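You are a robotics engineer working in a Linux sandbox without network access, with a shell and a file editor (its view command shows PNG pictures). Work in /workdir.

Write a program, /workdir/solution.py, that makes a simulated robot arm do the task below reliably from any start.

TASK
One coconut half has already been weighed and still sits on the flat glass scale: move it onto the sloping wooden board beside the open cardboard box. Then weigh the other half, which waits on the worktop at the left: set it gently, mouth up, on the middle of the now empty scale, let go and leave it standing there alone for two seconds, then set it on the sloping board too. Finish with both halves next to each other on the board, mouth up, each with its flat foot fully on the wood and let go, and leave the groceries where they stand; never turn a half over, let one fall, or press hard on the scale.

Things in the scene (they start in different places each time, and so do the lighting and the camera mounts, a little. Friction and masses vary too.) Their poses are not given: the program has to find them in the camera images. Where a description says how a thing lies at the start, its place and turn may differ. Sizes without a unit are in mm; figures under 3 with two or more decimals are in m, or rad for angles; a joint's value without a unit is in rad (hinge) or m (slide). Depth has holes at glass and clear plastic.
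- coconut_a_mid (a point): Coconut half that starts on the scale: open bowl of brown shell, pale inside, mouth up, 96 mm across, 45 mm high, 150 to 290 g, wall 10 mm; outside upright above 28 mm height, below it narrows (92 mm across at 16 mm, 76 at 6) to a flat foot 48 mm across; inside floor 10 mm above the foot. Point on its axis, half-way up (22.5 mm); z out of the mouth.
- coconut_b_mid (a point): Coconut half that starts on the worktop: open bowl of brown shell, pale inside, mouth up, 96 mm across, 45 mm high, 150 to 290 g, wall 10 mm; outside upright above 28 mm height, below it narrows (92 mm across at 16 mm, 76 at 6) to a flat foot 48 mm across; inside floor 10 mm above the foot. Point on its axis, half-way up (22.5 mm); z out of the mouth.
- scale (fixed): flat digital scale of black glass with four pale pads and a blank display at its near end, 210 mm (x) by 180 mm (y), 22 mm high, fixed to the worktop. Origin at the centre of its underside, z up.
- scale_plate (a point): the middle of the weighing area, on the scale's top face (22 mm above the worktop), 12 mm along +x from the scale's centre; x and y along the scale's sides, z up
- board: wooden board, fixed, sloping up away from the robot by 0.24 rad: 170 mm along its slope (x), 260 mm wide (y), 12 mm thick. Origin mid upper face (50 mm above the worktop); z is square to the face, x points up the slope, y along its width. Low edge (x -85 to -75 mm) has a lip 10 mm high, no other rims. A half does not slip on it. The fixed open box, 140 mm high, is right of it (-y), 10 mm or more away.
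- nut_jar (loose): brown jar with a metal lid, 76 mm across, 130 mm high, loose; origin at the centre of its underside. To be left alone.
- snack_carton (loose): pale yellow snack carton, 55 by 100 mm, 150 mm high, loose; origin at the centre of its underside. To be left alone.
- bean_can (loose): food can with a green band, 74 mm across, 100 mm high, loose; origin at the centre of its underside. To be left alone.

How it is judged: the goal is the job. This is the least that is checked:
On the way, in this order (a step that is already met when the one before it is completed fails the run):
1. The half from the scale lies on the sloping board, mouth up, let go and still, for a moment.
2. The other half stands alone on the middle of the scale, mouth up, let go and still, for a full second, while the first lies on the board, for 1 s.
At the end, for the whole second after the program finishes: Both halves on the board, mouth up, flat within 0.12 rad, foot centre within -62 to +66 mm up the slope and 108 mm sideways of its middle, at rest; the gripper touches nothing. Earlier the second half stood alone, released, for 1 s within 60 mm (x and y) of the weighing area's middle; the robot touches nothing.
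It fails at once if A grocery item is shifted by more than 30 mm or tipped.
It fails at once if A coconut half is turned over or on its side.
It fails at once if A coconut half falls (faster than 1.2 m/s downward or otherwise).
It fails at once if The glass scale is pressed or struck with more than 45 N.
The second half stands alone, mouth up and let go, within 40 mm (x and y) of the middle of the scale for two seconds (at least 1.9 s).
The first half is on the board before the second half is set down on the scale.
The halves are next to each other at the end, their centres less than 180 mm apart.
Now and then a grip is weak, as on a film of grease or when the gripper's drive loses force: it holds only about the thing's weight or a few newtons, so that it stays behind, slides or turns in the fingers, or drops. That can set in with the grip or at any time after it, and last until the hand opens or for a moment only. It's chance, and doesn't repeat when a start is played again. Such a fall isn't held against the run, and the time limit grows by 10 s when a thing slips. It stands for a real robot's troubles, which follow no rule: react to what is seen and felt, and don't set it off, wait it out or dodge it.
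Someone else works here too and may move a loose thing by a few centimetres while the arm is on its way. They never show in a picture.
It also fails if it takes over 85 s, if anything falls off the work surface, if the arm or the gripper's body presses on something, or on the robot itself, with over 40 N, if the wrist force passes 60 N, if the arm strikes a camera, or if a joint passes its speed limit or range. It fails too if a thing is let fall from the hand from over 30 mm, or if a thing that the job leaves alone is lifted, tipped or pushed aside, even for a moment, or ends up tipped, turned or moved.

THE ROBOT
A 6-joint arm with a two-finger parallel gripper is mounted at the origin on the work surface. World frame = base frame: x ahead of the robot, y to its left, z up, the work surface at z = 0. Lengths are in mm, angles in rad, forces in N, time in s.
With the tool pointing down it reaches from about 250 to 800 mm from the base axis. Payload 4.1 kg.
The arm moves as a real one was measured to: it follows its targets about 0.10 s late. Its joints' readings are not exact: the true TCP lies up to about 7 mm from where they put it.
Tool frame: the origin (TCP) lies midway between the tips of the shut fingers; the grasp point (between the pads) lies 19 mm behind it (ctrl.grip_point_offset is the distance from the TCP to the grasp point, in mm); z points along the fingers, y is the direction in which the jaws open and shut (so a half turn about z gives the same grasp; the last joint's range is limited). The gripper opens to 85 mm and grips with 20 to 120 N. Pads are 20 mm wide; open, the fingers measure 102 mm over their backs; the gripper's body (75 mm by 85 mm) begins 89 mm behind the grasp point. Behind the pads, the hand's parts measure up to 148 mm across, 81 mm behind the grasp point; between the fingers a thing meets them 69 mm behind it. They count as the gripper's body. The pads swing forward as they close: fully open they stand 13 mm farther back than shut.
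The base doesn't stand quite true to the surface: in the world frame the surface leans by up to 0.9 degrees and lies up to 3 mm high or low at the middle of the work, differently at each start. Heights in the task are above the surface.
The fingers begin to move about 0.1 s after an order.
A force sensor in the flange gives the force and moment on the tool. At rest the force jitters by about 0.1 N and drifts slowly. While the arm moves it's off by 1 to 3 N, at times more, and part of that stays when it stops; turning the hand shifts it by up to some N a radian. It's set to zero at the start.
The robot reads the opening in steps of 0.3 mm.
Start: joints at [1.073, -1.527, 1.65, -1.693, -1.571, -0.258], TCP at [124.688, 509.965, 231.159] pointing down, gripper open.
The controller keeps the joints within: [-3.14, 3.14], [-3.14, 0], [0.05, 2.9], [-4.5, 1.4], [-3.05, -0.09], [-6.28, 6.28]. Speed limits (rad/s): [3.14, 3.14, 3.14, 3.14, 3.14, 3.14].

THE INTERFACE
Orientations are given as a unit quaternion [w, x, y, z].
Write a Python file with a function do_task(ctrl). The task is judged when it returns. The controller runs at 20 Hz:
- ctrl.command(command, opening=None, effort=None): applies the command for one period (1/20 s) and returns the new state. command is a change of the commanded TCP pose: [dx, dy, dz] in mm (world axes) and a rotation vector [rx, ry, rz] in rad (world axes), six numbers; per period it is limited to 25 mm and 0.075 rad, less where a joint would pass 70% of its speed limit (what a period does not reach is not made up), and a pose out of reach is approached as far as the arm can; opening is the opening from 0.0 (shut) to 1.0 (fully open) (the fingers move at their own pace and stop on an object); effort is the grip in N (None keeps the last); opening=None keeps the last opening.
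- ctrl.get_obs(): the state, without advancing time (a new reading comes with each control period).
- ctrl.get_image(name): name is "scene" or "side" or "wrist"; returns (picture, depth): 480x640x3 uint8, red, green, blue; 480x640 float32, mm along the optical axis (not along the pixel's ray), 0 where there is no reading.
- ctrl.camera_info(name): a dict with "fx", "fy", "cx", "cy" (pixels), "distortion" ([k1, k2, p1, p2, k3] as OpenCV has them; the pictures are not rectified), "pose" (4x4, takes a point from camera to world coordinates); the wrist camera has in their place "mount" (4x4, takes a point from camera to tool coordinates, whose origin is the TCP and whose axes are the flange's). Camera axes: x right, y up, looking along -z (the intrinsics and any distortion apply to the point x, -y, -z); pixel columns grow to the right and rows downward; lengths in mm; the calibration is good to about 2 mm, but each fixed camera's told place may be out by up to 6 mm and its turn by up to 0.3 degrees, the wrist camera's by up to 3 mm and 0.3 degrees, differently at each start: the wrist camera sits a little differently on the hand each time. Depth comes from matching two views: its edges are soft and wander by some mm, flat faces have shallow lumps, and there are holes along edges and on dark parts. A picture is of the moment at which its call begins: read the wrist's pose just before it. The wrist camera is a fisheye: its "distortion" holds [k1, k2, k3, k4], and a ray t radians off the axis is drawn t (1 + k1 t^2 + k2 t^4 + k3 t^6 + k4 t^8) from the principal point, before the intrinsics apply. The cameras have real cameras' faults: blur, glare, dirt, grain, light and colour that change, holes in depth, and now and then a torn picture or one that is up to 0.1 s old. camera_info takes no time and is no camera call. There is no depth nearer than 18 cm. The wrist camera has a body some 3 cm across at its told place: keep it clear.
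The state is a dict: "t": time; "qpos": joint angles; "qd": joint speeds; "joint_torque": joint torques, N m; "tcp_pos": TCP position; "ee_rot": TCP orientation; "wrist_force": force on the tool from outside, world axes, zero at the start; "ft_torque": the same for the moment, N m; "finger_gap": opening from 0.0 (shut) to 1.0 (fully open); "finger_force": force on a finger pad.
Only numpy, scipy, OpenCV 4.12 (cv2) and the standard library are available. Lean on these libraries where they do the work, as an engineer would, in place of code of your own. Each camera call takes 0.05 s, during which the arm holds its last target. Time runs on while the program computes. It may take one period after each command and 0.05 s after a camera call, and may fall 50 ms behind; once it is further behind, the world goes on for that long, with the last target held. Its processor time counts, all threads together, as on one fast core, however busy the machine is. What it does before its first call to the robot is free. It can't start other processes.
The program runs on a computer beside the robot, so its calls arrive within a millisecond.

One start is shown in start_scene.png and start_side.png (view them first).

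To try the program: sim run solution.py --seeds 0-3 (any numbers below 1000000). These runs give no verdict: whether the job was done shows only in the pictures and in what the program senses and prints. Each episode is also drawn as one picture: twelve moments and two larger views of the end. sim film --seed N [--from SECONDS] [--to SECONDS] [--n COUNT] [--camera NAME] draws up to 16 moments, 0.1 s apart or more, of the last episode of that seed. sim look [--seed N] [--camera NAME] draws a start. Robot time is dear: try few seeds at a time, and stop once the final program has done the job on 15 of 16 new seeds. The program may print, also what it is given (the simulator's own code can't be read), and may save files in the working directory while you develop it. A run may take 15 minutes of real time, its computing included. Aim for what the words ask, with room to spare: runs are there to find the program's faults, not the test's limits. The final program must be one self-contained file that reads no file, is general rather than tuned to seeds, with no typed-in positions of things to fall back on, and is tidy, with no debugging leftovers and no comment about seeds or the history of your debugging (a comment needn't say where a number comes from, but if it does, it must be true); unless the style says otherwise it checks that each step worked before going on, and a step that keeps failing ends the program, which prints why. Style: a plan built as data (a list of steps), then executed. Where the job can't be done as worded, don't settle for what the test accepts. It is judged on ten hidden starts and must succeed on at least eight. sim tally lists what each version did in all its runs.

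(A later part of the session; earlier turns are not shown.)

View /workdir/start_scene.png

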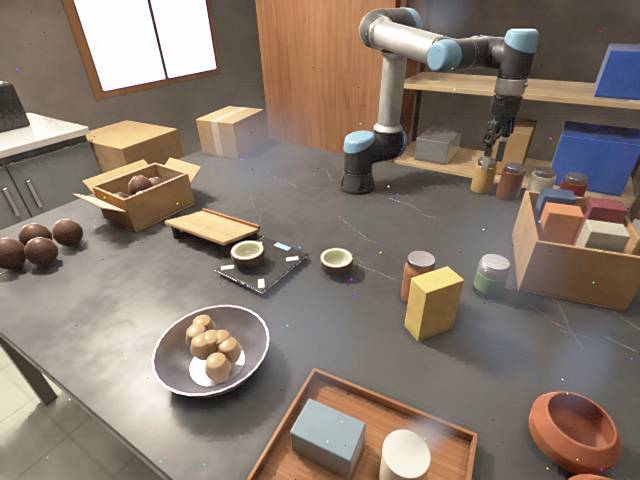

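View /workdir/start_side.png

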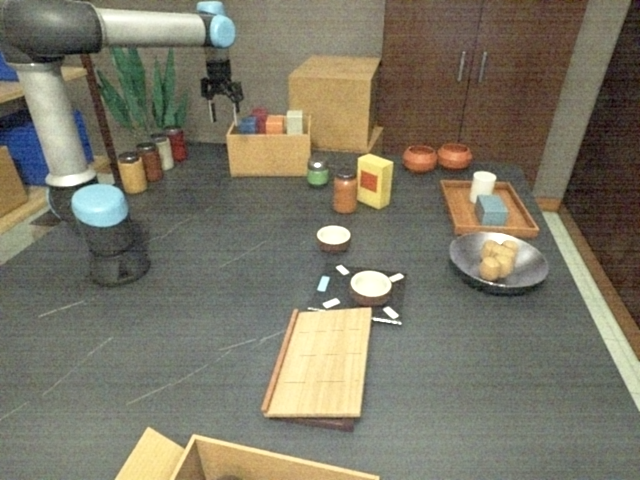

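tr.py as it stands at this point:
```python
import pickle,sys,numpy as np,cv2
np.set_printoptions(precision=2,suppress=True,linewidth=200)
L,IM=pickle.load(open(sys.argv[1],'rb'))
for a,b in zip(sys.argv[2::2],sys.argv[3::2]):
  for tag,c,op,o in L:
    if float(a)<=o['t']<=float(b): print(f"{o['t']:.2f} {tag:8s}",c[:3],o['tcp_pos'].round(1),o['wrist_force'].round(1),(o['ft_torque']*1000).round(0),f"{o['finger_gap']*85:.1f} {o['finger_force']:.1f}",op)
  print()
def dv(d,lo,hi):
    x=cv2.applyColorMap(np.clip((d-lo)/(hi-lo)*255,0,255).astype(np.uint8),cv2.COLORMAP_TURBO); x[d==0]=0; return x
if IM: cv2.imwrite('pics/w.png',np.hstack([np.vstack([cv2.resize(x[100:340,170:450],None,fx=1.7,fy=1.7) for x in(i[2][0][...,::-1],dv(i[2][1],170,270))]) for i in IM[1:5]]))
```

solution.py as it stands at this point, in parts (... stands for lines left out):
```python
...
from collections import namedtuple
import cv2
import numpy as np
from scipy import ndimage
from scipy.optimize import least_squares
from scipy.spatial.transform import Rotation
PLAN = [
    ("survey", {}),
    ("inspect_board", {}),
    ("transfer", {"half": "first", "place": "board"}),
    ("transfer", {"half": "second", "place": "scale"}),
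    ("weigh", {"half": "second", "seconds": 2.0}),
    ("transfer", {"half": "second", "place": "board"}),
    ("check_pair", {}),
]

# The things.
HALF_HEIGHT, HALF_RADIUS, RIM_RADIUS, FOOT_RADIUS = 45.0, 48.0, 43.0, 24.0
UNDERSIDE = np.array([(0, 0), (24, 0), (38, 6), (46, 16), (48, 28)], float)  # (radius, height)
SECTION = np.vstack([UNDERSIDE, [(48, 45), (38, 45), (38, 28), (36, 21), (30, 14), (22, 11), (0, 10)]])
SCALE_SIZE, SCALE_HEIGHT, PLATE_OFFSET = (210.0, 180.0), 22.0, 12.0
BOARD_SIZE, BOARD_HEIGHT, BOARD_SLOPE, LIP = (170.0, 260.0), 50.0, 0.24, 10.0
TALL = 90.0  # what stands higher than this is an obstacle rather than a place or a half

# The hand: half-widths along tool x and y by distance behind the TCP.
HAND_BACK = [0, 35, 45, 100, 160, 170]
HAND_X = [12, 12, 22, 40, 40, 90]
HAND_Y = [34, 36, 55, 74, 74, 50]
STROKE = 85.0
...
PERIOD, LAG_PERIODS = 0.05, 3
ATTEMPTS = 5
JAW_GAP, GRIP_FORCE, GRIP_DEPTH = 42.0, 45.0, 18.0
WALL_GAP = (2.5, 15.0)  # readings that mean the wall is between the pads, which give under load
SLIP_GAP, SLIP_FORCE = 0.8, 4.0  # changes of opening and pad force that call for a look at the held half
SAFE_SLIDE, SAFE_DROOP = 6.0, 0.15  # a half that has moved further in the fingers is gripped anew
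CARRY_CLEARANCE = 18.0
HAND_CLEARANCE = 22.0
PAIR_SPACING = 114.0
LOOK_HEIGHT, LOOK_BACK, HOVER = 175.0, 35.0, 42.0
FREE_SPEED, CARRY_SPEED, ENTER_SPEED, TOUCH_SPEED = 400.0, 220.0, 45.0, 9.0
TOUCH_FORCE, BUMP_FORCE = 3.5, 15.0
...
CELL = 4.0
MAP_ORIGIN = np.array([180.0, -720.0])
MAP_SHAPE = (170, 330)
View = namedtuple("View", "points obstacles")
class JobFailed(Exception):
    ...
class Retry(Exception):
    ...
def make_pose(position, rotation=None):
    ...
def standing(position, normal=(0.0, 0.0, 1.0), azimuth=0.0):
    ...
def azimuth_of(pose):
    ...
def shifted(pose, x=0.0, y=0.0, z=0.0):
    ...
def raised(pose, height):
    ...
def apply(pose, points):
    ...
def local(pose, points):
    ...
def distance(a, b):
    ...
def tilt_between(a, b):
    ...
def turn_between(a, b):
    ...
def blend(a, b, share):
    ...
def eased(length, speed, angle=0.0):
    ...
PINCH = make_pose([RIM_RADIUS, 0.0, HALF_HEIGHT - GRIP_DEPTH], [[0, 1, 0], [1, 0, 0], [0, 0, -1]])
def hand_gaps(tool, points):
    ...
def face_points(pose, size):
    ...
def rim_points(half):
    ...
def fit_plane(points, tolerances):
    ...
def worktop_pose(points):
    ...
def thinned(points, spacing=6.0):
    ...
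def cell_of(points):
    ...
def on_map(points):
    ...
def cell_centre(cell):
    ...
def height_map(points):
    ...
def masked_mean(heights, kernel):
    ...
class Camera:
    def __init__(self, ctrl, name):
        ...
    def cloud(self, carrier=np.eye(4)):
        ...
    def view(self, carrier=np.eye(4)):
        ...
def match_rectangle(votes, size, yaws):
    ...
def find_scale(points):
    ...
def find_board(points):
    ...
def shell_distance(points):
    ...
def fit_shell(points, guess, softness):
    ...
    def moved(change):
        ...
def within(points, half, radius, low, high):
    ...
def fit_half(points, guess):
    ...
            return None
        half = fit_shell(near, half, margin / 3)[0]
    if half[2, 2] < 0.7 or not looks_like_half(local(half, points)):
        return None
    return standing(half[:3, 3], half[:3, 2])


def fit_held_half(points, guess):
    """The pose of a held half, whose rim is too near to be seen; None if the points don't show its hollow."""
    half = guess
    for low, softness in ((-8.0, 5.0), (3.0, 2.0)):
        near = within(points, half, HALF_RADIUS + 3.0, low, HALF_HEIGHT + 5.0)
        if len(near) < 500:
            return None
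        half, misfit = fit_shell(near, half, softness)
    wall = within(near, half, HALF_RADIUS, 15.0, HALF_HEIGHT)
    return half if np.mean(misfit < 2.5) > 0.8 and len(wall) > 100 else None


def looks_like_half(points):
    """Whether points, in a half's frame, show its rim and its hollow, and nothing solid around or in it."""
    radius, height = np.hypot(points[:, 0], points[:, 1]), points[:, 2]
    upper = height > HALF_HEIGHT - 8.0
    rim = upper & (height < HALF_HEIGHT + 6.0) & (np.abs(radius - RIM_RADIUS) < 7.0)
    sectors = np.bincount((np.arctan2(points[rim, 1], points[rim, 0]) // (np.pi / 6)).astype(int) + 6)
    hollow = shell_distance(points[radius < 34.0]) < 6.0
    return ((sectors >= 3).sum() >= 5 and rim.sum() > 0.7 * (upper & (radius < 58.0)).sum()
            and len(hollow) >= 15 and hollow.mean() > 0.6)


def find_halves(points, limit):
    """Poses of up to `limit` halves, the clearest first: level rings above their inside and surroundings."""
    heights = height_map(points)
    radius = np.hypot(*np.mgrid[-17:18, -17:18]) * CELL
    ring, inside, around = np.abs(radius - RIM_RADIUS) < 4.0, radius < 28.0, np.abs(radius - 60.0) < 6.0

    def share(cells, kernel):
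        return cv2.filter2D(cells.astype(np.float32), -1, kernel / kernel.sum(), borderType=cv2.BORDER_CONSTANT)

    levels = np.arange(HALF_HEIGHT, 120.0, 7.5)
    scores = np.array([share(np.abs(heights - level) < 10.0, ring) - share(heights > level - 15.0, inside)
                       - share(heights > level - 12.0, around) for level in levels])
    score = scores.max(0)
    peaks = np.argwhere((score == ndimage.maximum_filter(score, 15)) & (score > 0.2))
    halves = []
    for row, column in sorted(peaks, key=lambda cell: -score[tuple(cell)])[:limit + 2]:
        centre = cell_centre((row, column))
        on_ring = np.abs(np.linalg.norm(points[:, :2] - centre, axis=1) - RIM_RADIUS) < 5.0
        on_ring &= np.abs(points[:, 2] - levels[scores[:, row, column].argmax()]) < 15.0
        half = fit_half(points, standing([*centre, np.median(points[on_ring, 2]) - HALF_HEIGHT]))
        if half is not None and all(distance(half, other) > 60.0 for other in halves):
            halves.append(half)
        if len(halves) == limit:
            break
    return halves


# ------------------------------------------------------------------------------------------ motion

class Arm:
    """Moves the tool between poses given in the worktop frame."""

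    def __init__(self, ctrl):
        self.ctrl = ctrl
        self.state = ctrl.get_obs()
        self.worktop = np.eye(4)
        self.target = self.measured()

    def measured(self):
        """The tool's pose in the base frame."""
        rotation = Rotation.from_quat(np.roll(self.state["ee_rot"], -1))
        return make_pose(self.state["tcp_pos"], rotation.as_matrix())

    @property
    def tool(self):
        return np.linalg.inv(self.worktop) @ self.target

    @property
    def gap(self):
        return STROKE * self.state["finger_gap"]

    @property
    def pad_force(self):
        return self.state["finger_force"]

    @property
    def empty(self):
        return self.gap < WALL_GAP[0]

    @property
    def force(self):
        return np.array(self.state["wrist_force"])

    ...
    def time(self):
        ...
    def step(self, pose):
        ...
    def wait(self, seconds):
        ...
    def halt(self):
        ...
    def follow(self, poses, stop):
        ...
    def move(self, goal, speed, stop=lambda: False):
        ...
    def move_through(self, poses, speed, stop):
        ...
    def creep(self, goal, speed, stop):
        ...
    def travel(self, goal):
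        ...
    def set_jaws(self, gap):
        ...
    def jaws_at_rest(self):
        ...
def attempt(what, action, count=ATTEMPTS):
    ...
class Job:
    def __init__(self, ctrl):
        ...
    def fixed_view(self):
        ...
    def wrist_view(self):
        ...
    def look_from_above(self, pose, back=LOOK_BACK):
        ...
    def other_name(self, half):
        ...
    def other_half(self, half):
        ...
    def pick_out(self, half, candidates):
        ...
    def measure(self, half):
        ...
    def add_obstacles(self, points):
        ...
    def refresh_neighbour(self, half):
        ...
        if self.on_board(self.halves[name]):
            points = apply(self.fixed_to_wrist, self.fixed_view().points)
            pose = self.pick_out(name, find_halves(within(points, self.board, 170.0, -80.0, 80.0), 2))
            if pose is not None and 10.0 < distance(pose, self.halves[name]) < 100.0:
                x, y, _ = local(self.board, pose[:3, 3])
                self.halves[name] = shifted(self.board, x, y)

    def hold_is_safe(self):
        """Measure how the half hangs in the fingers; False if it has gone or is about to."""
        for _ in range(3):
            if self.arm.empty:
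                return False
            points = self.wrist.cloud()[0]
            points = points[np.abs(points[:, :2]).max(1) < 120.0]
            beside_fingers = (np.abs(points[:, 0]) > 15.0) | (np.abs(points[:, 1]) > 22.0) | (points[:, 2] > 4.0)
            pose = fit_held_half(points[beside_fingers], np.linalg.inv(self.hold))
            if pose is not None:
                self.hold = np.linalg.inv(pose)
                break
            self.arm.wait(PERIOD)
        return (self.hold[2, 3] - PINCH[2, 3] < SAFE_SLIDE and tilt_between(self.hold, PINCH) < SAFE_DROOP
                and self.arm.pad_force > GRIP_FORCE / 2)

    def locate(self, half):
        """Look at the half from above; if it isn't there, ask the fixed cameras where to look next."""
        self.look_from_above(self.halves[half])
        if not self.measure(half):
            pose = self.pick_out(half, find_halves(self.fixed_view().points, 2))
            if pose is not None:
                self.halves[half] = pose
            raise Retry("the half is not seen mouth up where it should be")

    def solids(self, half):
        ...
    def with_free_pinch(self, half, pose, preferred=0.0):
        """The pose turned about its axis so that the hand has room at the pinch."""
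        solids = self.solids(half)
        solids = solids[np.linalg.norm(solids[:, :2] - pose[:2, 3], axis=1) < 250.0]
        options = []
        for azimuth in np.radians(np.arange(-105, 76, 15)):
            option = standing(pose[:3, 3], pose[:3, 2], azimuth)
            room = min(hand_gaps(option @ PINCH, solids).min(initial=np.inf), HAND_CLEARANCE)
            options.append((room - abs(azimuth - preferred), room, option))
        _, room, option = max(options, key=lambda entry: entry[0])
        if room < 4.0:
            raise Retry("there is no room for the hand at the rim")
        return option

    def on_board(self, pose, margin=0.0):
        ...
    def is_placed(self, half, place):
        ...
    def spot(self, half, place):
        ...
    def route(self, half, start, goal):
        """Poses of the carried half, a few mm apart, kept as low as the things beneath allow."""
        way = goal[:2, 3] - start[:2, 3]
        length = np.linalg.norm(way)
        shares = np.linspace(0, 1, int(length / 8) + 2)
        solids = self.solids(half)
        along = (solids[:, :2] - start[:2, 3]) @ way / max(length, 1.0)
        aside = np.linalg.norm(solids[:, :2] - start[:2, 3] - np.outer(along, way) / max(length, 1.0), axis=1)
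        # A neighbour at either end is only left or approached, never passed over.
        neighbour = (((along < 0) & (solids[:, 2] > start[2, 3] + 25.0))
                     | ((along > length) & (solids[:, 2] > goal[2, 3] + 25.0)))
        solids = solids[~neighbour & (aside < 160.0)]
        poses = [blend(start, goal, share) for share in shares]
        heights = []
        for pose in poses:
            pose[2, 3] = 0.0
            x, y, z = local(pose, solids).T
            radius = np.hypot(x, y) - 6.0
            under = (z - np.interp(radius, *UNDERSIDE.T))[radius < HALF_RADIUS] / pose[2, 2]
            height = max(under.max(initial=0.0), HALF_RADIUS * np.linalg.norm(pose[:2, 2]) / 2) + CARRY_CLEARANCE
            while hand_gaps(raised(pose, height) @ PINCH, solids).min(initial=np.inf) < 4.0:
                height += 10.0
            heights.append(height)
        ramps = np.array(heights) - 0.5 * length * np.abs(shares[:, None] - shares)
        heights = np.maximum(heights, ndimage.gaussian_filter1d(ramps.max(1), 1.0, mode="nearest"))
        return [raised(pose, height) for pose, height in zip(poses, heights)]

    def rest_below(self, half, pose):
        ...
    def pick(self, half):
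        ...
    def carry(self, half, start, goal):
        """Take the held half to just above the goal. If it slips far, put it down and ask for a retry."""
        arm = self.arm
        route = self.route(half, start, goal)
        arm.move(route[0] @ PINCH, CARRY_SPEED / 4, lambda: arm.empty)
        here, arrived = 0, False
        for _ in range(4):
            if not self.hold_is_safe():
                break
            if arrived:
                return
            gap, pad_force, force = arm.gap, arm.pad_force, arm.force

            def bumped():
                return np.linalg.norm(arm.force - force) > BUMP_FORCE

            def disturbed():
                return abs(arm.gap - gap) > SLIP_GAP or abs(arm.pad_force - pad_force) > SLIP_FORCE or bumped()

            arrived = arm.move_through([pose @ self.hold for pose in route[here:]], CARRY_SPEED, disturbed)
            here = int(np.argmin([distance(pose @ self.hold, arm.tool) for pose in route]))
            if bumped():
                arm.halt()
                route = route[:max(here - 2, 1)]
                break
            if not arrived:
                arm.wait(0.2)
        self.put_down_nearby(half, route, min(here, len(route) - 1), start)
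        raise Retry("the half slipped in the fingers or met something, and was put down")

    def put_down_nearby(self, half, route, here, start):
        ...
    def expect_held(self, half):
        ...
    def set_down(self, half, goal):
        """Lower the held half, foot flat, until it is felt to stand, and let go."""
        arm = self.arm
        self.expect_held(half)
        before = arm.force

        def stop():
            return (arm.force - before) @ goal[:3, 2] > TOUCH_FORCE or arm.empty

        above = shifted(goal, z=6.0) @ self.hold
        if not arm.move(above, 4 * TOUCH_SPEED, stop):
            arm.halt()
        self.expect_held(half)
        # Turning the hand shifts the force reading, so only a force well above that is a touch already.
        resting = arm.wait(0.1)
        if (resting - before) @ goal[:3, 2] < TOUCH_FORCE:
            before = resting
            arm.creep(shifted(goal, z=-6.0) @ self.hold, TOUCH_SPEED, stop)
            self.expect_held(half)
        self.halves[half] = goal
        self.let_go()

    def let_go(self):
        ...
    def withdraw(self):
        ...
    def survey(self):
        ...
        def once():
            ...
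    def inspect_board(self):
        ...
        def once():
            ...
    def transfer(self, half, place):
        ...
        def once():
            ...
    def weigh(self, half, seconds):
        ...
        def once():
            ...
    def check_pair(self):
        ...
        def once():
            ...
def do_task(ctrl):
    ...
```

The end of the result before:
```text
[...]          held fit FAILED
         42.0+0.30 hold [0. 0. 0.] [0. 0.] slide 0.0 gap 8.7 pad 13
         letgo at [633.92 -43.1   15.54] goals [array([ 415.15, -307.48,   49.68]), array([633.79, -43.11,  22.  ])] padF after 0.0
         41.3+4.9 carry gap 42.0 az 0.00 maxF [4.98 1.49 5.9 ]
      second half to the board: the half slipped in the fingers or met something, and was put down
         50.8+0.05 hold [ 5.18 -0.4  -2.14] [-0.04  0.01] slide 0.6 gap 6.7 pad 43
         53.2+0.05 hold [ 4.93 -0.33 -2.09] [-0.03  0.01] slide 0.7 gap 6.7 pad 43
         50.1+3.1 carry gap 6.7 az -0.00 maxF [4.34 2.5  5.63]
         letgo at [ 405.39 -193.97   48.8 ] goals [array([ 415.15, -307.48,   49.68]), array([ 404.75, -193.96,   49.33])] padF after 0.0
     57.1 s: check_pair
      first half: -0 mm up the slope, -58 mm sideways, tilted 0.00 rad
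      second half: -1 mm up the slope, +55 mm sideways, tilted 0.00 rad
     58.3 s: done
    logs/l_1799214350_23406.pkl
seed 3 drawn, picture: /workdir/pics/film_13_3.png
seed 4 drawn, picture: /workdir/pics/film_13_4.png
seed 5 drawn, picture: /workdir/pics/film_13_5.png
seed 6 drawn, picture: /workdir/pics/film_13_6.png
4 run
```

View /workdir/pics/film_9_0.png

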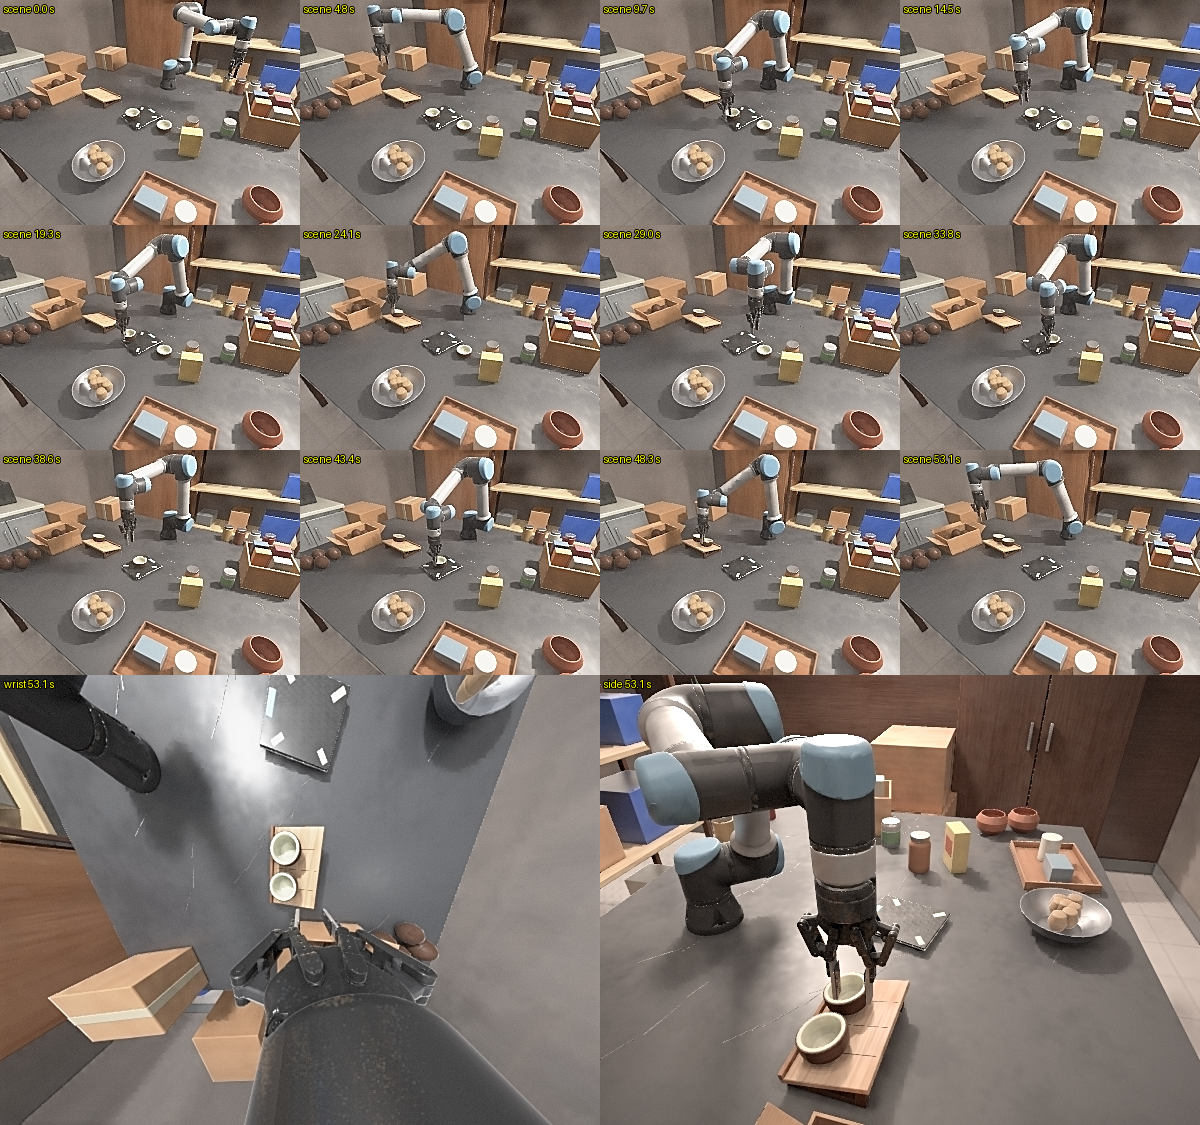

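```bash
cd /workdir; cat > hv.py <<'E'
import pickle,sys,numpy as np,cv2,solution as S
np.set_printoptions(precision=2,suppress=True,linewidth=200)
ims=[]
for f in sys.argv[1:]:
  for t,p,g,r in pickle.load(open(f,'rb')):
    p=p.astype(float); h=g
    r2=S.fit_held_half(p,g); print(round(t,1),r is not None,None if r2 is None else ((S.PINCH@r2)[:3,3],(S.PINCH@r2)[:2,2]))
    if r is None or len(ims)<1:
        q=S.apply(S.PINCH,p); im=np.full((480,640,3),255,np.uint8)
        for x,y,z in q[np.abs(q[:,1])<55]: cv2.circle(im,(int(320+x*4.5),int(300-z*4.5)),1,(int(np.clip(128+y*2.5,0,255)),0,int(np.clip(128-y*2.5,0,255))),-1)
        for sg in(1,-1): cv2.polylines(im,[np.c_[320+sg*S.SECTION[:,0]*4.5,300-S.SECTION[:,1]*4.5].astype(np.int32)],False,(0,160,0))
        ims.append(im)
cv2.imwrite('pics/hv.png',np.hstack([ims[0],ims[1],ims[-1]]))
E
python3 hv.py logs/h_1799214350_23406.pkl; python3 tr.py logs/l_1799214350_23406.pkl 9.3 12.8 | cut -c1-120
```

View /workdir/pics/hv.png

```text
10.3 False None
10.4 False None
10.6 False None
18.5 True (array([ 5.55,  0.34, -2.22]), array([-0.05, -0.  ]))
21.4 True (array([ 5.43,  0.01, -2.13]), array([-0.05,  0.  ]))
31.2 True (array([ 5.32,  0.53, -2.2 ]), array([-0.04, -0.  ]))
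32.8 True (array([ 5.23,  0.38, -2.16]), array([-0.04,  0.  ]))
42.1 False None
42.2 False None
42.3 False None
50.9 True (array([ 5.18, -0.4 , -2.14]), array([-0.04,  0.01]))
53.3 True (array([ 4.93, -0.33, -2.09]), array([-0.03,  0.01]))
9.30 pick     [0. 0. 0.] [678.1 -28.8  51.8] [-1.3 -0.2 -0. ] [ -6.   9. -32.] 28.6 0.0 None
9.35 pick     [0. 0. 0.] [678.1 -28.8  51.8] [-0.9 -0.1 -0.1] [ -5.  13. -23.] 21.3 0.0 None
9.40 pick     [0. 0. 0.] [678.  -28.7  51.8] [-3.3 -0.3  0.9] [ 67. 736. -42.] 13.7 1.1 None
9.45 pick     [0. 0. 0.] [678.1 -28.6  52. ] [-6.   2.9  9.8] [ 898. 1994. -208.] 7.6 44.5 None
9.50 pick     [0. 0. 0.] [678.  -28.5  52.2] [-5.3  1.6  7.3] [ 664. 1711. -170.] 7.6 43.0 None
9.55 pick     [0. 0. 0.] [678.  -28.5  52.2] [-5.6  2.   7. ] [ 635. 1650. -158.] 7.6 43.0 None
9.60 pick     [0. 0. 0.] [678.  -28.5  52.2] [-5.   1.8  7. ] [ 625. 1630. -159.] 7.6 43.0 None
9.65 carry    [0.   0.   0.36] [677.9 -28.6  52.1] [-4.   0.5  5.4] [ 224. 1380.  -83.] 7.3 40.5 None
9.70 carry    [0.01 0.   1.04] [677.8 -28.7  52.2] [-2.1 -0.1  0.2] [ 25. 475. -46.] 9.9 7.8 None
9.75 carry    [0.02 0.   1.64] [677.9 -28.7  52.6] [-2.4 -0.4 -0.6] [ 39. 441. -26.] 10.2 5.5 None
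9.80 carry    [0.02 0.   2.11] [677.9 -28.7  53.6] [-1.9  0.2 -0.2] [ 38. 358. -33.] 10.2 5.1 None
9.85 carry    [0.03 0.   2.41] [677.9 -28.7  55.3] [-2.9  0.6 -0.8] [ 51. 542. -28.] 9.6 7.3 None
9.90 carry    [0.03 0.   2.51] [677.9 -28.7  57.3] [-2.5  1.  -0.6] [ 11. 394. -33.] 9.3 7.6 None
9.95 carry    [0.03 0.   2.41] [678.  -28.7  59.7] [-1.7  0.1 -1.2] [ 15. 181. -18.] 9.3 7.5 None
10.00 carry    [0.02 0.   2.11] [678.1 -28.7  62.1] [-1.6  0.8 -1. ] [ 32. 133. -13.] 9.3 7.5 None
10.05 carry    [0.02 0.   1.64] [678.2 -28.7  64.4] [-1.2  0.9  0.1] [45. 45.  7.] 9.3 7.5 None
10.10 carry    [0.01 0.   1.04] [678.2 -28.7  66.4] [-1.6  0.5  0.2] [ 16. -12. -30.] 9.3 7.5 None
10.15 carry    [0.   0.   0.36] [678.3 -28.7  68. ] [-0.8  0.1  0.2] [ 14. -58. -26.] 9.3 7.5 None
10.20 carry    [0. 0. 0.] [678.3 -28.7  68.9] [-0.8 -0.1 -0. ] [-11. -64. -35.] 9.0 7.5 None
10.25 carry    [0. 0. 0.] [678.3 -28.7  69.3] [-0.8  0.1 -0.5] [ 13. -79. -12.] 9.0 7.5 None
10.30 carry    [0. 0. 0.] [678.3 -28.7  69.4] [-0.7  0.  -0.5] [ 11. -68. -20.] 9.0 7.5 None
10.40 hold_is_safe [0. 0. 0.] [678.3 -28.7  69.5] [-0.9  0.  -0.2] [  -4. -138.  -36.] 9.0 7.5 None
10.50 hold_is_safe [0. 0. 0.] [678.3 -28.7  69.5] [-0.7  0.  -0.3] [   7. -128.  -39.] 9.0 7.5 None
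10.60 hold_is_safe [0. 0. 0.] [678.3 -28.7  69.5] [-0.8  0.1 -0.3] [   4. -139.  -26.] 9.0 7.5 None
10.65 set_down [-0.   -0.   -0.25] [678.3 -28.7  69.4] [-0.7 -0.1 -0.5] [  -3. -135.  -34.] 9.0 7.5 None
10.70 set_down [-0.01 -0.   -0.72] [678.3 -28.7  69.3] [-0.6  0.1  0.2] [   0. -205.  -44.] 9.0 7.5 None
10.75 set_down [-0.01 -0.   -1.13] [678.4 -28.7  69. ] [-0.  -0.2  0.8] [  -2. -538.  -44.] 9.0 7.6 None
10.80 set_down [-0.01 -0.   -1.45] [678.6 -28.8  68.4] [0.6 0.3 1. ] [  18. -623.  -18.] 9.0 7.8 None
10.85 set_down [-0.01 -0.   -1.65] [678.6 -28.8  67.3] [1.1 0.1 1.5] [  -3. -659.  -25.] 9.0 8.3 None
10.90 set_down [-0.02 -0.   -1.72] [678.6 -28.8  65.8] [ 0.6 -0.3  1.4] [  15. -596.  -44.] 9.0 8.8 None
10.95 set_down [-0.01 -0.   -1.65] [678.5 -28.8  64.2] [-0.   0.1  1.2] [  -3. -533.  -36.] 9.0 9.3 None
11.00 set_down [-0.01 -0.   -1.45] [678.5 -28.8  62.6] [0.6 0.2 1.9] [  11. -464.  -21.] 9.0 9.8 None
11.05 set_down [-0.01 -0.   -1.13] [678.4 -28.8  61. ] [-0.2  0.2  1.5] [   6. -353.  -26.] 9.0 10.2 None
11.10 set_down [-0.01 -0.   -0.72] [678.4 -28.8  59.6] [-0.2  0.2  1.2] [   7. -268.  -41.] 9.3 10.0 None
11.15 set_down [-0.   -0.   -0.25] [678.3 -28.8  58.5] [0.  0.5 0.7] [  22. -183.  -10.] 9.3 7.3 None
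11.20 set_down [0. 0. 0.] [678.2 -28.8  57.9] [0.4 0.1 1. ] [  10. -164.  -21.] 9.3 7.4 None
11.25 set_down [0. 0. 0.] [678.2 -28.8  57.6] [-0.3  0.3  1.2] [  -5. -141.  -17.] 9.3 7.4 None
11.30 set_down [0. 0. 0.] [678.2 -28.8  57.5] [-0.3  0.1  1.3] [  -7. -128.  -21.] 9.3 7.5 None
11.35 set_down [0. 0. 0.] [678.2 -28.8  57.5] [-0.2  0.2  1.4] [  -6. -118.  -10.] 9.3 7.5 None
11.40 set_down [0. 0. 0.] [678.2 -28.8  57.5] [-0.3  0.2  1.4] [   6. -112.   -8.] 9.3 7.5 None
11.45 set_down [-0.   -0.   -0.44] [678.3 -28.8  57.5] [-0.4 -0.   1.4] [   2. -115.   -8.] 9.3 7.5 None
11.50 set_down [-0.   -0.   -0.44] [678.3 -28.8  57.3] [-0.4  0.2  1.2] [   5. -105.  -22.] 9.3 7.6 None
11.55 set_down [-0.   -0.   -0.44] [678.3 -28.8  56.9] [-0.4  0.3  1.4] [ 15. -98.   0.] 9.3 7.7 None
11.60 set_down [-0.   -0.   -0.44] [678.3 -28.8  56.5] [-0.7  0.1  1. ] [ -1. -55. -11.] 9.3 7.7 None
11.65 set_down [-0.   -0.   -0.44] [678.2 -28.8  56.1] [-0.7 -0.   1.2] [  0. -44. -18.] 9.3 7.8 None
11.70 set_down [-0.   -0.   -0.44] [678.2 -28.8  55.6] [-0.6  0.3  1.5] [  3. -26. -21.] 9.3 7.9 None
11.75 set_down [-0.   -0.   -0.44] [678.2 -28.8  55.2] [-0.7  0.4  1.7] [  7.  -0. -30.] 9.3 7.9 None
11.80 set_down [-0.   -0.   -0.44] [678.2 -28.8  54.7] [-0.6  0.2  1.5] [ -3.  29. -19.] 9.3 8.0 None
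11.85 set_down [-0.   -0.   -0.44] [678.2 -28.8  54.3] [-0.6  0.5  1.4] [ 13.  37. -23.] 9.3 8.1 None
11.90 set_down [-0.   -0.   -0.44] [678.2 -28.8  53.8] [-1.7  0.4  1.2] [ 12.  91. -23.] 9.3 8.1 None
11.95 set_down [-0.   -0.   -0.44] [678.2 -28.8  53.4] [-1.1  0.1  0.9] [  5. 121. -25.] 9.3 8.2 None
12.00 set_down [-0.   -0.   -0.44] [678.1 -28.8  52.9] [-1.8  0.4  1.2] [  9. 127. -24.] 9.3 8.2 None
12.05 set_down [-0.   -0.   -0.44] [678.1 -28.8  52.5] [-1.6  0.7  1.3] [ 20. 151. -38.] 9.3 8.1 None
12.10 set_down [-0.   -0.   -0.44] [678.1 -28.8  52. ] [-1.9  0.2  1. ] [ 20. 159. -29.] 9.6 7.8 None
12.15 set_down [-0.   -0.   -0.44] [678.1 -28.8  51.6] [-1.5  0.1  0.9] [ 14. 187. -30.] 9.6 7.8 None
12.20 set_down [-0.   -0.   -0.44] [678.1 -28.8  51.1] [-1.8  0.1  1. ] [ 10. 219. -31.] 9.6 7.7 None
12.25 set_down [-0.   -0.   -0.44] [678.1 -28.8  50.7] [-1.6 -0.1  1. ] [ 13. 204. -45.] 9.6 7.7 None
12.30 set_down [-0.   -0.   -0.44] [678.1 -28.8  50.2] [-1.6  0.1  1.4] [ 13. 236. -32.] 9.6 7.7 None
12.35 set_down [-0.   -0.   -0.44] [678.1 -28.8  49.8] [-1.7 -0.5  1.8] [-13. 233. -47.] 9.6 7.7 None
12.40 set_down [-0.   -0.   -0.44] [678.  -28.8  49.3] [-2.2  0.1  1.9] [ -6. 257. -46.] 9.6 7.7 None
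12.45 set_down [-0.   -0.   -0.44] [678.  -28.8  48.9] [-2.   0.3  1.7] [ -1. 256. -27.] 9.6 7.7 None
12.50 set_down [-0.   -0.   -0.44] [678.  -28.8  48.4] [-1.7  0.3  1.7] [ -1. 278. -18.] 9.6 7.7 None
12.55 set_down [-0.   -0.   -0.44] [678.  -28.8  48. ] [-1.3 -0.   1.7] [ -3. 282. -21.] 9.6 7.7 None
12.60 set_down [-0.   -0.   -0.44] [678.  -28.8  47.5] [-1.4 -0.1  1.4] [ -2. 302. -20.] 9.6 7.7 None
12.65 set_down [-0.   -0.   -0.44] [678.  -28.8  47.1] [-1.8 -0.1  1.2] [ 24. 332. -29.] 9.6 7.7 None
12.70 set_down [-0.   -0.   -0.44] [678.  -28.8  46.6] [-2.1  0.   0.9] [ 19. 354. -35.] 9.6 7.7 None
12.75 set_down [-0.   -0.   -0.44] [678.  -28.8  46.2] [-1.9  0.1  1. ] [ 14. 336. -29.] 9.6 7.8 None
12.80 set_down [0. 0. 0.] [678.  -28.8  45.8] [-1.3  0.2  1.9] [ 38. 171. -25.] 9.6 7.8 None
```

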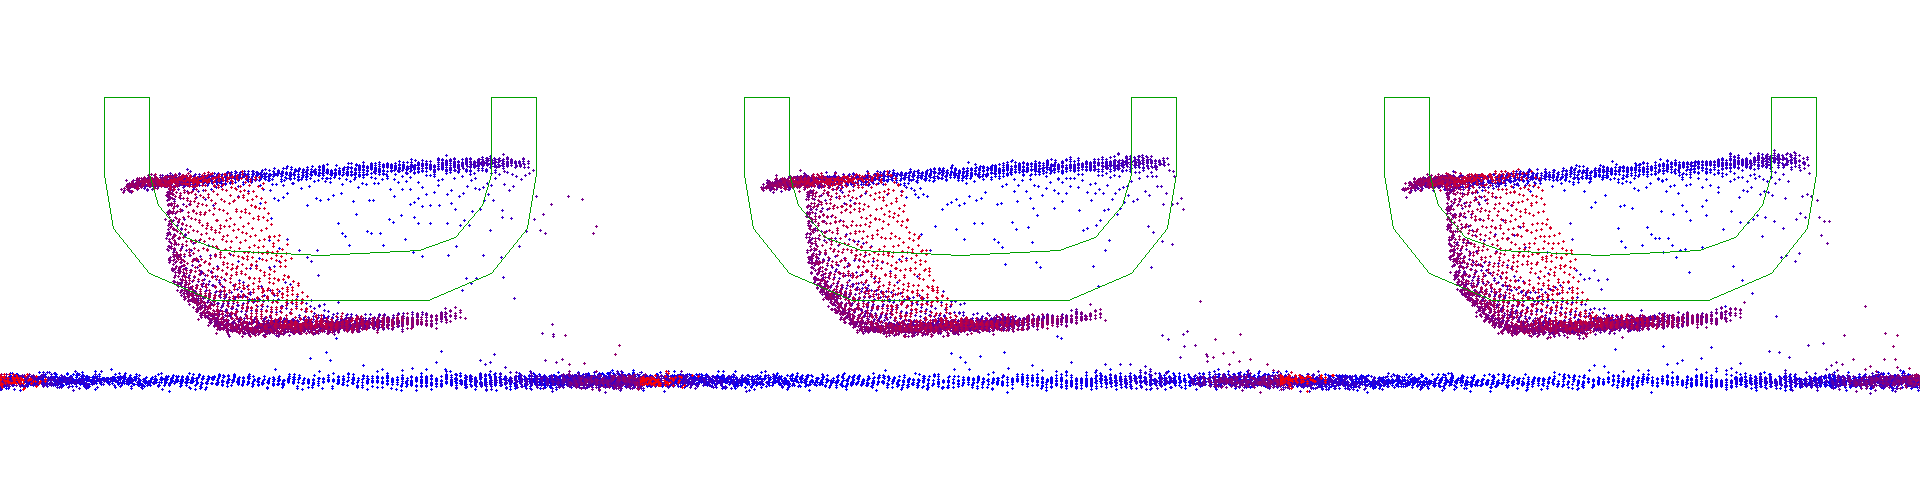

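```bash
cd /workdir; python3 - <<'E'
s=open('solution.py').read()
def rep(a,b,n=1):
    global s
    assert s.count(a)==n,(a,s.count(a))
    s=s.replace(a,b)
def between(a,b,new):
    global s
    i=s.index(a); j=s.index(b,i); s=s[:i]+new+s[j:]
rep("SECTION = np.vstack([UNDERSIDE, [(48, 45), (38, 45), (38, 28), (36, 21), (30, 14), (22, 11), (0, 10)]])",
"""SECTION = np.array([(46, 16), (48, 28), (48, 45), (38, 45), (38, 28), (36, 21), (30, 14), (22, 11), (0, 10)],
                   float)  # the surface that can be seen from above""")
between("def fit_held_half","def looks_like_half",'''def fit_held_half(points, guess):
    """The pose of a held half, whose rim may be too near to be seen; None if the points don't show its hollow."""
    for slide in (0.0, 7.0, 14.0):
        half = shifted(guess, z=-slide)
        for softness in (5.0, 2.0):
            near = within(points, half, HALF_RADIUS + 3.0, 3.0, HALF_HEIGHT + 5.0)
            if len(near) < 500:
                break
            half, misfit = fit_shell(near, half, softness)
        else:
            if np.mean(misfit < 2.5) > 0.8 and len(within(near, half, 38.0, 14.0, HALF_HEIGHT)) > 100:
                return half
    return None


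''')
between("    def hold_is_safe","    def locate",'''    def hold_is_safe(self, disturbed):
        """Measure how the half hangs in the fingers. Unseen, it is trusted only if nothing was felt."""
        for _ in range(2):
            if self.arm.empty:
                return False
            points = self.wrist.cloud()[0]
            points = points[np.abs(points[:, :2]).max(1) < 120.0]
            beside_fingers = (np.abs(points[:, 0]) > 15.0) | (np.abs(points[:, 1]) > 22.0) | (points[:, 2] > 4.0)
            pose = fit_held_half(points[beside_fingers], np.linalg.inv(self.hold))
            if pose is not None:
                self.hold = np.linalg.inv(pose)
                break
            self.arm.wait(PERIOD)
        return (not self.arm.slack and (pose is not None or not disturbed)
                and self.hold[2, 3] - PINCH[2, 3] < SAFE_SLIDE and tilt_between(self.hold, PINCH) < SAFE_DROOP)

''')
rep('''    @property
    def force(self):''','''    @property
    def slack(self):
        return self.pad_force < GRIP_FORCE / 2

    @property
    def force(self):''')
between("        arm.move(route[0] @ PINCH, CARRY_SPEED / 4","            gap, pad_force, force =",'''        lifted = arm.move(route[0] @ PINCH, CARRY_SPEED / 4, lambda: arm.empty or arm.slack)
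        here, arrived = 0, False
        for leg in range(4):
            if not self.hold_is_safe(disturbed=leg > 0 and not arrived) or not lifted:
                break
            if arrived:
                return
''')
rep('''        above = shifted(goal, z=6.0) @ self.hold
        if not arm.move(above, 4 * TOUCH_SPEED, stop):
''','''        height = local(goal, (arm.tool @ np.linalg.inv(self.hold))[:3, 3])[2]
        if not arm.move(shifted(goal, z=np.clip(height, 0.0, 6.0)) @ self.hold, 4 * TOUCH_SPEED, stop):
''')
rep('''        solids = self.solids(half)
        solids = solids[np.linalg.norm(solids[:, :2] - pose''','''        solids = np.vstack([self.solids(half), face_points(standing([*pose[:2, 3], 0.0]), (250.0, 250.0))])
        solids = solids[np.linalg.norm(solids[:, :2] - pose''')
open('solution.py','w').write(s)
E
python3 hv.py logs/h_1799214350_23406.pkl
cat > inj2.py <<'E'
# dev only: open the jaws for a moment when the carried half is over a chosen edge
ST={'n':0,'on':False,'cnt':0,'done':set()}
_c=Job.carry
def carry(self,half,start,goal):
    ST['job']=self; ST['on']=True; ST['key']=(half,goal[2,3]>35)
    try: return _c(self,half,start,goal)
    finally: ST['on']=False
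Job.carry=carry
_cmd=W.command
def command(s,c,opening=None,effort=None):
    if ST['cnt']>0:
        ST['cnt']-=1
        if ST['cnt']==0: opening=0.0
    elif ST['on'] and ST['key'] not in ST['done']:
        j=ST['job']; p=(np.linalg.inv(j.arm.worktop)@j.arm.measured()@np.linalg.inv(PINCH))[:3,3]
        k=ST['key']
        hit={('first',True):local(j.scale,p)[1]<-90+D1,('second',False):local(j.scale,p)[1]<90+D2,('second',True):local(j.board,p)[1]<130+D3}[k]
        if hit: ST['done'].add(k); ST['cnt']=2; opening=0.2; print('     INJECT drop',k,p,ctrl.get_obs()['t'])
    return _cmd(s,c,opening,effort)
W.command=command
D1,D2,D3=30,55,90
_m=Job.wrist_view
def wv(self):
    r=_m(self); VIEWS.append((self.arm.time,r[0].points.astype(np.float32),dict(self.halves)))
    pickle.dump(VIEWS[-1],open(f'logs/v_{os.getpid()}_{self.arm.time:.1f}.pkl','wb')) if ST['done'] else None
    return r
VIEWS=[]
Job.wrist_view=wv
E
python3 mkdev.py 0 inj2.py; sim run dev.py --seeds 4-5 | grep -v -e set_down
```

```text
10.3 False (array([  6.39,  -0.76, -16.29]), array([-0.06, -0.  ]))
10.4 False (array([  6.33,  -0.55, -16.38]), array([-0.06, -0.  ]))
10.6 False (array([  6.45,  -0.89, -16.43]), array([-0.06, -0.  ]))
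18.5 True (array([ 5.57,  0.27, -2.22]), array([-0.05, -0.  ]))
21.4 True (array([ 5.43, -0.08, -2.13]), array([-0.05,  0.01]))
31.2 True (array([ 5.31,  0.57, -2.2 ]), array([-0.04, -0.  ]))
32.8 True (array([ 5.23,  0.4 , -2.16]), array([-0.04,  0.  ]))
42.1 False (array([  6.44,  -0.96, -16.21]), array([-0.06,  0.  ]))
42.2 False (array([  6.38,  -0.84, -16.14]), array([-0.07,  0.  ]))
42.3 False (array([  6.61,  -0.77, -16.06]), array([-0.07,  0.  ]))
50.9 True (array([ 5.17, -0.47, -2.15]), array([-0.04,  0.01]))
53.3 True (array([ 4.91, -0.35, -2.09]), array([-0.03,  0.01]))
seed 4: ran (66.67 s, 0.62 s of it while the program computed)
  peaks (forces smoothed over 0.04 s; joint_speed as a share of its limit): {'wrist_N': 10.14, 'joint_speed': 0.4}
  printed:
      0.1 s: survey
      0.4 s: inspect_board
      5.2 s: transfer first board
         6.7+0.1 measure first [592.57 -12.3   22.42] [ 0. -0.]
         7.8+0.1 measure first [592.98 -11.92  22.49] [-0. -0.]
         6.8+2.7 pick gap 9.0 az -0.00 maxF [4.7  1.62 9.39]
         10.3+0.05 hold [ 4.3  -0.19 -2.36] [-0.04 -0.  ] slide 0.7 gap 8.7 pad 42
         INJECT drop ('first', np.True_) [579.95 -69.57  65.65] 11.1417
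         11.5+0.05 hold [  8.44  -5.35 -22.32] [-0.13  0.07] slide 17.6 gap 5.2 pad 48
         letgo at [586.67 -58.96  21.41] goals [array([585.92, -59.14,  22.  ]), array([565.69, 241.45,   0.55])] padF after 0.0
         9.6+6.3 carry gap 42.0 az 0.01 maxF [2.91 3.67 8.16]
      first half to the board: the half slipped in the fingers or met something, and was put down
         16.7+0.1 measure first [586.38 -59.84  22.41] [-0.  0.]
         17.8+0.1 measure first [586.37 -59.2   22.49] [0. 0.]
         16.8+2.8 pick gap 7.3 az -0.00 maxF [ 5.19  1.82 13.77]
         20.8+0.05 hold [ 4.49 -0.41 -2.29] [-0.05  0.  ] slide 0.4 gap 7.0 pad 43
         22.9+0.05 hold [ 4.53 -0.08 -2.38] [-0.05 -0.  ] slide 0.5 gap 7.0 pad 43
         19.6+3.4 carry gap 7.0 az 0.00 maxF [4.24 1.47 8.75]
         letgo at [ 548.64 -310.67   49.18] goals [array([ 548.3 , -310.97,   49.98]), array([565.69, 241.45,   0.55])] padF after 0.0
         26.7+0.1 measure first [ 547.36 -311.07   50.17] [-0.24  0.01]
     26.8 s: transfer second scale
         29.3+0.1 measure second [571.61 245.44   0.5 ] [0. 0.]
         30.3+0.1 measure second [571.89 245.6    0.39] [-0.  0.]
         29.4+2.8 pick gap 9.0 az 0.00 maxF [2.13 1.54 8.7 ]
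         32.8+0.05 hold [ 4.52 -0.36 -2.28] [-0.05  0.  ] slide 0.5 gap 8.7 pad 42
         INJECT drop ('second', np.False_) [583.81 145.42  30.7 ] 33.8417
         34.2+0.05 hold [  5.53  -2.34 -19.78] [-0.07  0.01] slide 17.2 gap 5.5 pad 50
         letgo at [604.24  52.99  21.42] goals [array([ 547.36, -311.07,   50.17]), array([603.53,  52.83,  22.  ])] padF after 0.0
         32.1+5.5 carry gap 42.0 az 0.00 maxF [5.31 3.65 7.15]
      second half to the scale: the half slipped in the fingers or met something, and was put down
         38.5+0.1 measure second [603.57  53.32  22.57] [ 0. -0.]
         39.5+0.1 measure second [603.81  53.47  22.42] [-0.  0.]
         38.6+2.8 pick gap 7.9 az 0.00 maxF [ 5.59  1.92 11.07]
         42.0+0.05 hold [ 4.78 -0.65 -2.69] [-0.05 -0.01] slide 0.7 gap 7.3 pad 43
         42.7+0.05 hold [ 4.76 -0.57 -2.7 ] [-0.05 -0.01] slide 0.7 gap 7.3 pad 43
         41.3+1.4 carry gap 7.3 az -0.00 maxF [3.28 2.78 7.69]
         letgo at [614.04  -8.65  21.48] goals [array([ 547.36, -311.07,   50.17]), array([613.66,  -8.85,  22.  ])] padF after 0.0
         46.4+0.1 measure second [613.66  -8.41  22.47] [-0. -0.]
     46.5 s: weigh second 2.0
         47.7+0.1 measure second [613.61  -8.79  22.42] [-0.  0.]
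     47.8 s: transfer second board
         48.2+0.1 measure second [613.62  -8.61  22.46] [-0. -0.]
         49.5+0.1 measure second [613.83  -8.5   22.44] [-0.  0.]
         48.5+2.8 pick gap 7.6 az 0.00 maxF [ 4.84  2.58 11.44]
         52.0+0.05 hold [ 4.62 -0.81 -2.56] [-0.05  0.  ] slide 0.7 gap 7.3 pad 42
         INJECT drop ('second', np.True_) [597.76 -41.91  52.4 ] 52.5667
         52.9+0.00 hold [ 4.62 -0.81 -2.56] [-0.05  0.  ] slide 0.7 gap 0.0 pad 0
         51.3+2.3 carry gap 0.0 az 0.00 maxF [3.06 2.61 7.53]
      second half to the board: the half slipped out of the fingers
         54.4+0.2 measure second [599.18 -71.67  22.39] [ 0. -0.]
         55.9+0.1 measure second [600.01 -71.29  22.42] [-0.  0.]
         54.9+2.8 pick gap 9.0 az 0.00 maxF [5.51 1.75 9.55]
         59.2+0.05 hold [ 4.28 -0.53 -2.31] [-0.04  0.  ] slide 0.7 gap 8.7 pad 42
         60.4+0.05 hold [ 4.17 -0.61 -2.35] [-0.04  0.01] slide 0.7 gap 8.7 pad 42
         57.7+2.8 carry gap 8.7 az 0.00 maxF [2.93 1.43 7.46]
         letgo at [ 552.16 -196.85   49.4 ] goals [array([ 547.36, -311.07,   50.17]), array([ 551.69, -197.15,   49.98])] padF after 0.0
         64.1+0.1 measure second [ 550.3  -196.75   49.94] [-0.23  0.01]
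     64.2 s: check_pair
         65.2+0.1 measure first [ 547.28 -311.04   50.16] [-0.24  0.01]
         65.3+0.1 measure second [ 549.75 -197.33   49.97] [-0.24  0.01]
      first half: -1 mm up the slope, -57 mm sideways, tilted 0.00 rad
      second half: -2 mm up the slope, +57 mm sideways, tilted 0.00 rad
     65.4 s: done
    logs/l_1799214465_1444.pkl
seed 5: ran (68.7 s, 1.05 s of it while the program computed)
  peaks (forces smoothed over 0.04 s; joint_speed as a share of its limit): {'wrist_N': 11.3, 'joint_speed': 0.42}
  printed:
      0.1 s: survey
      survey: no half on the scale with another on the worktop is seen
      0.8 s: inspect_board
      5.9 s: transfer first board
         7.8+0.1 measure first [474.72 -53.37  22.45] [0. 0.]
         8.8+0.1 measure first [474.82 -53.59  22.51] [-0.  0.]
         7.9+2.8 pick gap 7.6 az 0.00 maxF [ 6.67  1.84 14.54]
         11.3+0.05 hold [ 5.5   2.25 -2.66] [-0.05  0.01] slide 0.9 gap 7.3 pad 43
         INJECT drop ('first', np.True_) [ 477.06 -134.15   43.98] 12.3083
         12.7+0.00 hold [ 5.5   2.25 -2.66] [-0.05  0.01] slide 0.9 gap 0.0 pad 0
         10.6+2.7 carry gap 0.0 az -0.00 maxF [4.71 3.1  8.95]
      first half to the board: the half slipped out of the fingers
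         14.2+0.3 measure first [ 490.86 -193.94    2.44] [-0.01 -0.08]
         15.4+0.1 measure first [ 491.05 -192.43    2.56] [-0.02 -0.09]
         14.4+2.8 pick gap 7.6 az -0.00 maxF [ 6.38  7.25 12.1 ]
         19.2+0.05 hold [ 5.26  2.09 -2.97] [-0.04  0.  ] slide 1.3 gap 7.0 pad 45
         21.2+0.05 hold [ 5.38  2.4  -2.88] [-0.05  0.  ] slide 0.9 gap 7.0 pad 46
         17.2+4.0 carry gap 7.0 az -0.01 maxF [5.78 8.18 8.38]
         letgo at [ 512.17 -431.04   49.58] goals [array([ 512.23, -430.66,   49.53]), array([444.12, 384.2 ,   1.9 ])] padF after 0.0
         24.9+0.1 measure first [ 511.54 -431.     49.75] [-0.24 -0.02]
     25.0 s: transfer second scale
         28.6+0.1 measure second [445.45 387.78   0.44] [0. 0.]
         30.5+0.1 measure second [445.97 386.71   0.47] [-0. -0.]
         28.7+3.7 pick gap 8.2 az -0.52 maxF [1.73 1.56 8.52]
         33.0+0.05 hold [ 5.81  0.58 -2.49] [-0.05 -0.  ] slide 0.5 gap 7.9 pad 41
         INJECT drop ('second', np.False_) [489.53  72.7   33.76] 35.2417
         35.6+0.05 hold [  5.96   0.6  -20.25] [-0.05  0.01] slide 18.1 gap 5.0 pad 47
         letgo at [508.58 -10.49  21.91] goals [array([ 511.54, -431.  ,   49.75]), array([508.1 ,  -9.73,  22.  ])] padF after 0.0
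         32.3+6.7 carry gap 42.0 az -0.07 maxF [2.65 1.67 6.77]
      second half to the scale: the half slipped in the fingers or met something, and was put down
         39.9+0.1 measure second [508.05  -9.92  22.53] [-0.    0.01]
         40.9+0.1 measure second [508.07  -9.54  22.53] [-0.  0.]
         40.0+2.8 pick gap 8.5 az 0.00 maxF [ 6.74  1.95 12.74]
         43.4+0.05 hold [ 5.07  0.89 -2.35] [-0.04  0.  ] slide 0.7 gap 8.5 pad 42
         44.1+0.05 hold [ 5.16  0.91 -2.4 ] [-0.04  0.  ] slide 0.8 gap 8.5 pad 42
         42.7+1.4 carry gap 8.5 az 0.00 maxF [5.12 2.26 9.55]
         letgo at [517.94 -72.16  22.08] goals [array([ 511.54, -431.  ,   49.75]), array([517.85, -71.91,  22.  ])] padF after 0.0
         47.8+0.1 measure second [517.65 -71.57  22.46] [0. 0.]
     47.9 s: weigh second 2.0
         49.1+0.1 measure second [517.84 -71.62  22.56] [-0.  0.]
     49.2 s: transfer second board
         49.6+0.1 measure second [517.77 -71.54  22.5 ] [-0. -0.]
         50.8+0.1 measure second [517.83 -71.74  22.53] [-0.  0.]
         49.9+2.8 pick gap 9.0 az 0.00 maxF [ 5.97  1.63 11.44]
         53.3+0.05 hold [ 4.94  0.97 -2.24] [-0.04  0.01] slide 0.7 gap 8.7 pad 42
         INJECT drop ('second', np.True_) [ 506.51 -156.28   47.88] 54.2167
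         54.6+0.00 hold [ 4.94  0.97 -2.24] [-0.04  0.01] slide 0.7 gap 0.0 pad 0
         52.6+2.6 carry gap 0.0 az -0.00 maxF [4.45 3.05 8.71]
      second half to the board: the half slipped out of the fingers
         56.1+0.2 measure second [ 512.97 -194.78    7.26] [-0.25 -0.02]
         57.5+0.1 measure second [ 513.19 -193.45    7.38] [-0.25 -0.02]
         56.5+2.9 pick gap 9.6 az -0.01 maxF [7.53 3.25 6.32]
         61.2+0.05 hold [ 6.64  1.93 -5.54] [-0.08 -0.01] slide 2.7 gap 8.5 pad 49
         62.4+0.05 hold [ 6.36  2.08 -5.67] [-0.07 -0.01] slide 3.1 gap 8.5 pad 49
         59.4+3.1 carry gap 8.5 az -0.00 maxF [7.01 5.83 5.93]
         letgo at [ 500.09 -318.16   49.04] goals [array([ 511.54, -431.  ,   49.75]), array([ 499.8 , -317.61,   49.53])] padF after 0.0
         66.2+0.1 measure second [ 499.13 -317.65   49.83] [-0.24 -0.03]
     66.2 s: check_pair
         67.2+0.1 measure first [ 511.45 -431.1    49.79] [-0.24 -0.02]
         67.3+0.1 measure second [ 499.33 -317.85   49.93] [-0.24 -0.03]
      first half: -1 mm up the slope, -57 mm sideways, tilted 0.00 rad
      second half: -0 mm up the slope, +57 mm sideways, tilted 0.00 rad
     67.4 s: done
    logs/l_1799214463_1445.pkl
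seed 4 drawn, picture: /workdir/pics/film_15_4.png
seed 5 drawn, picture: /workdir/pics/film_15_5.png
2 run
```

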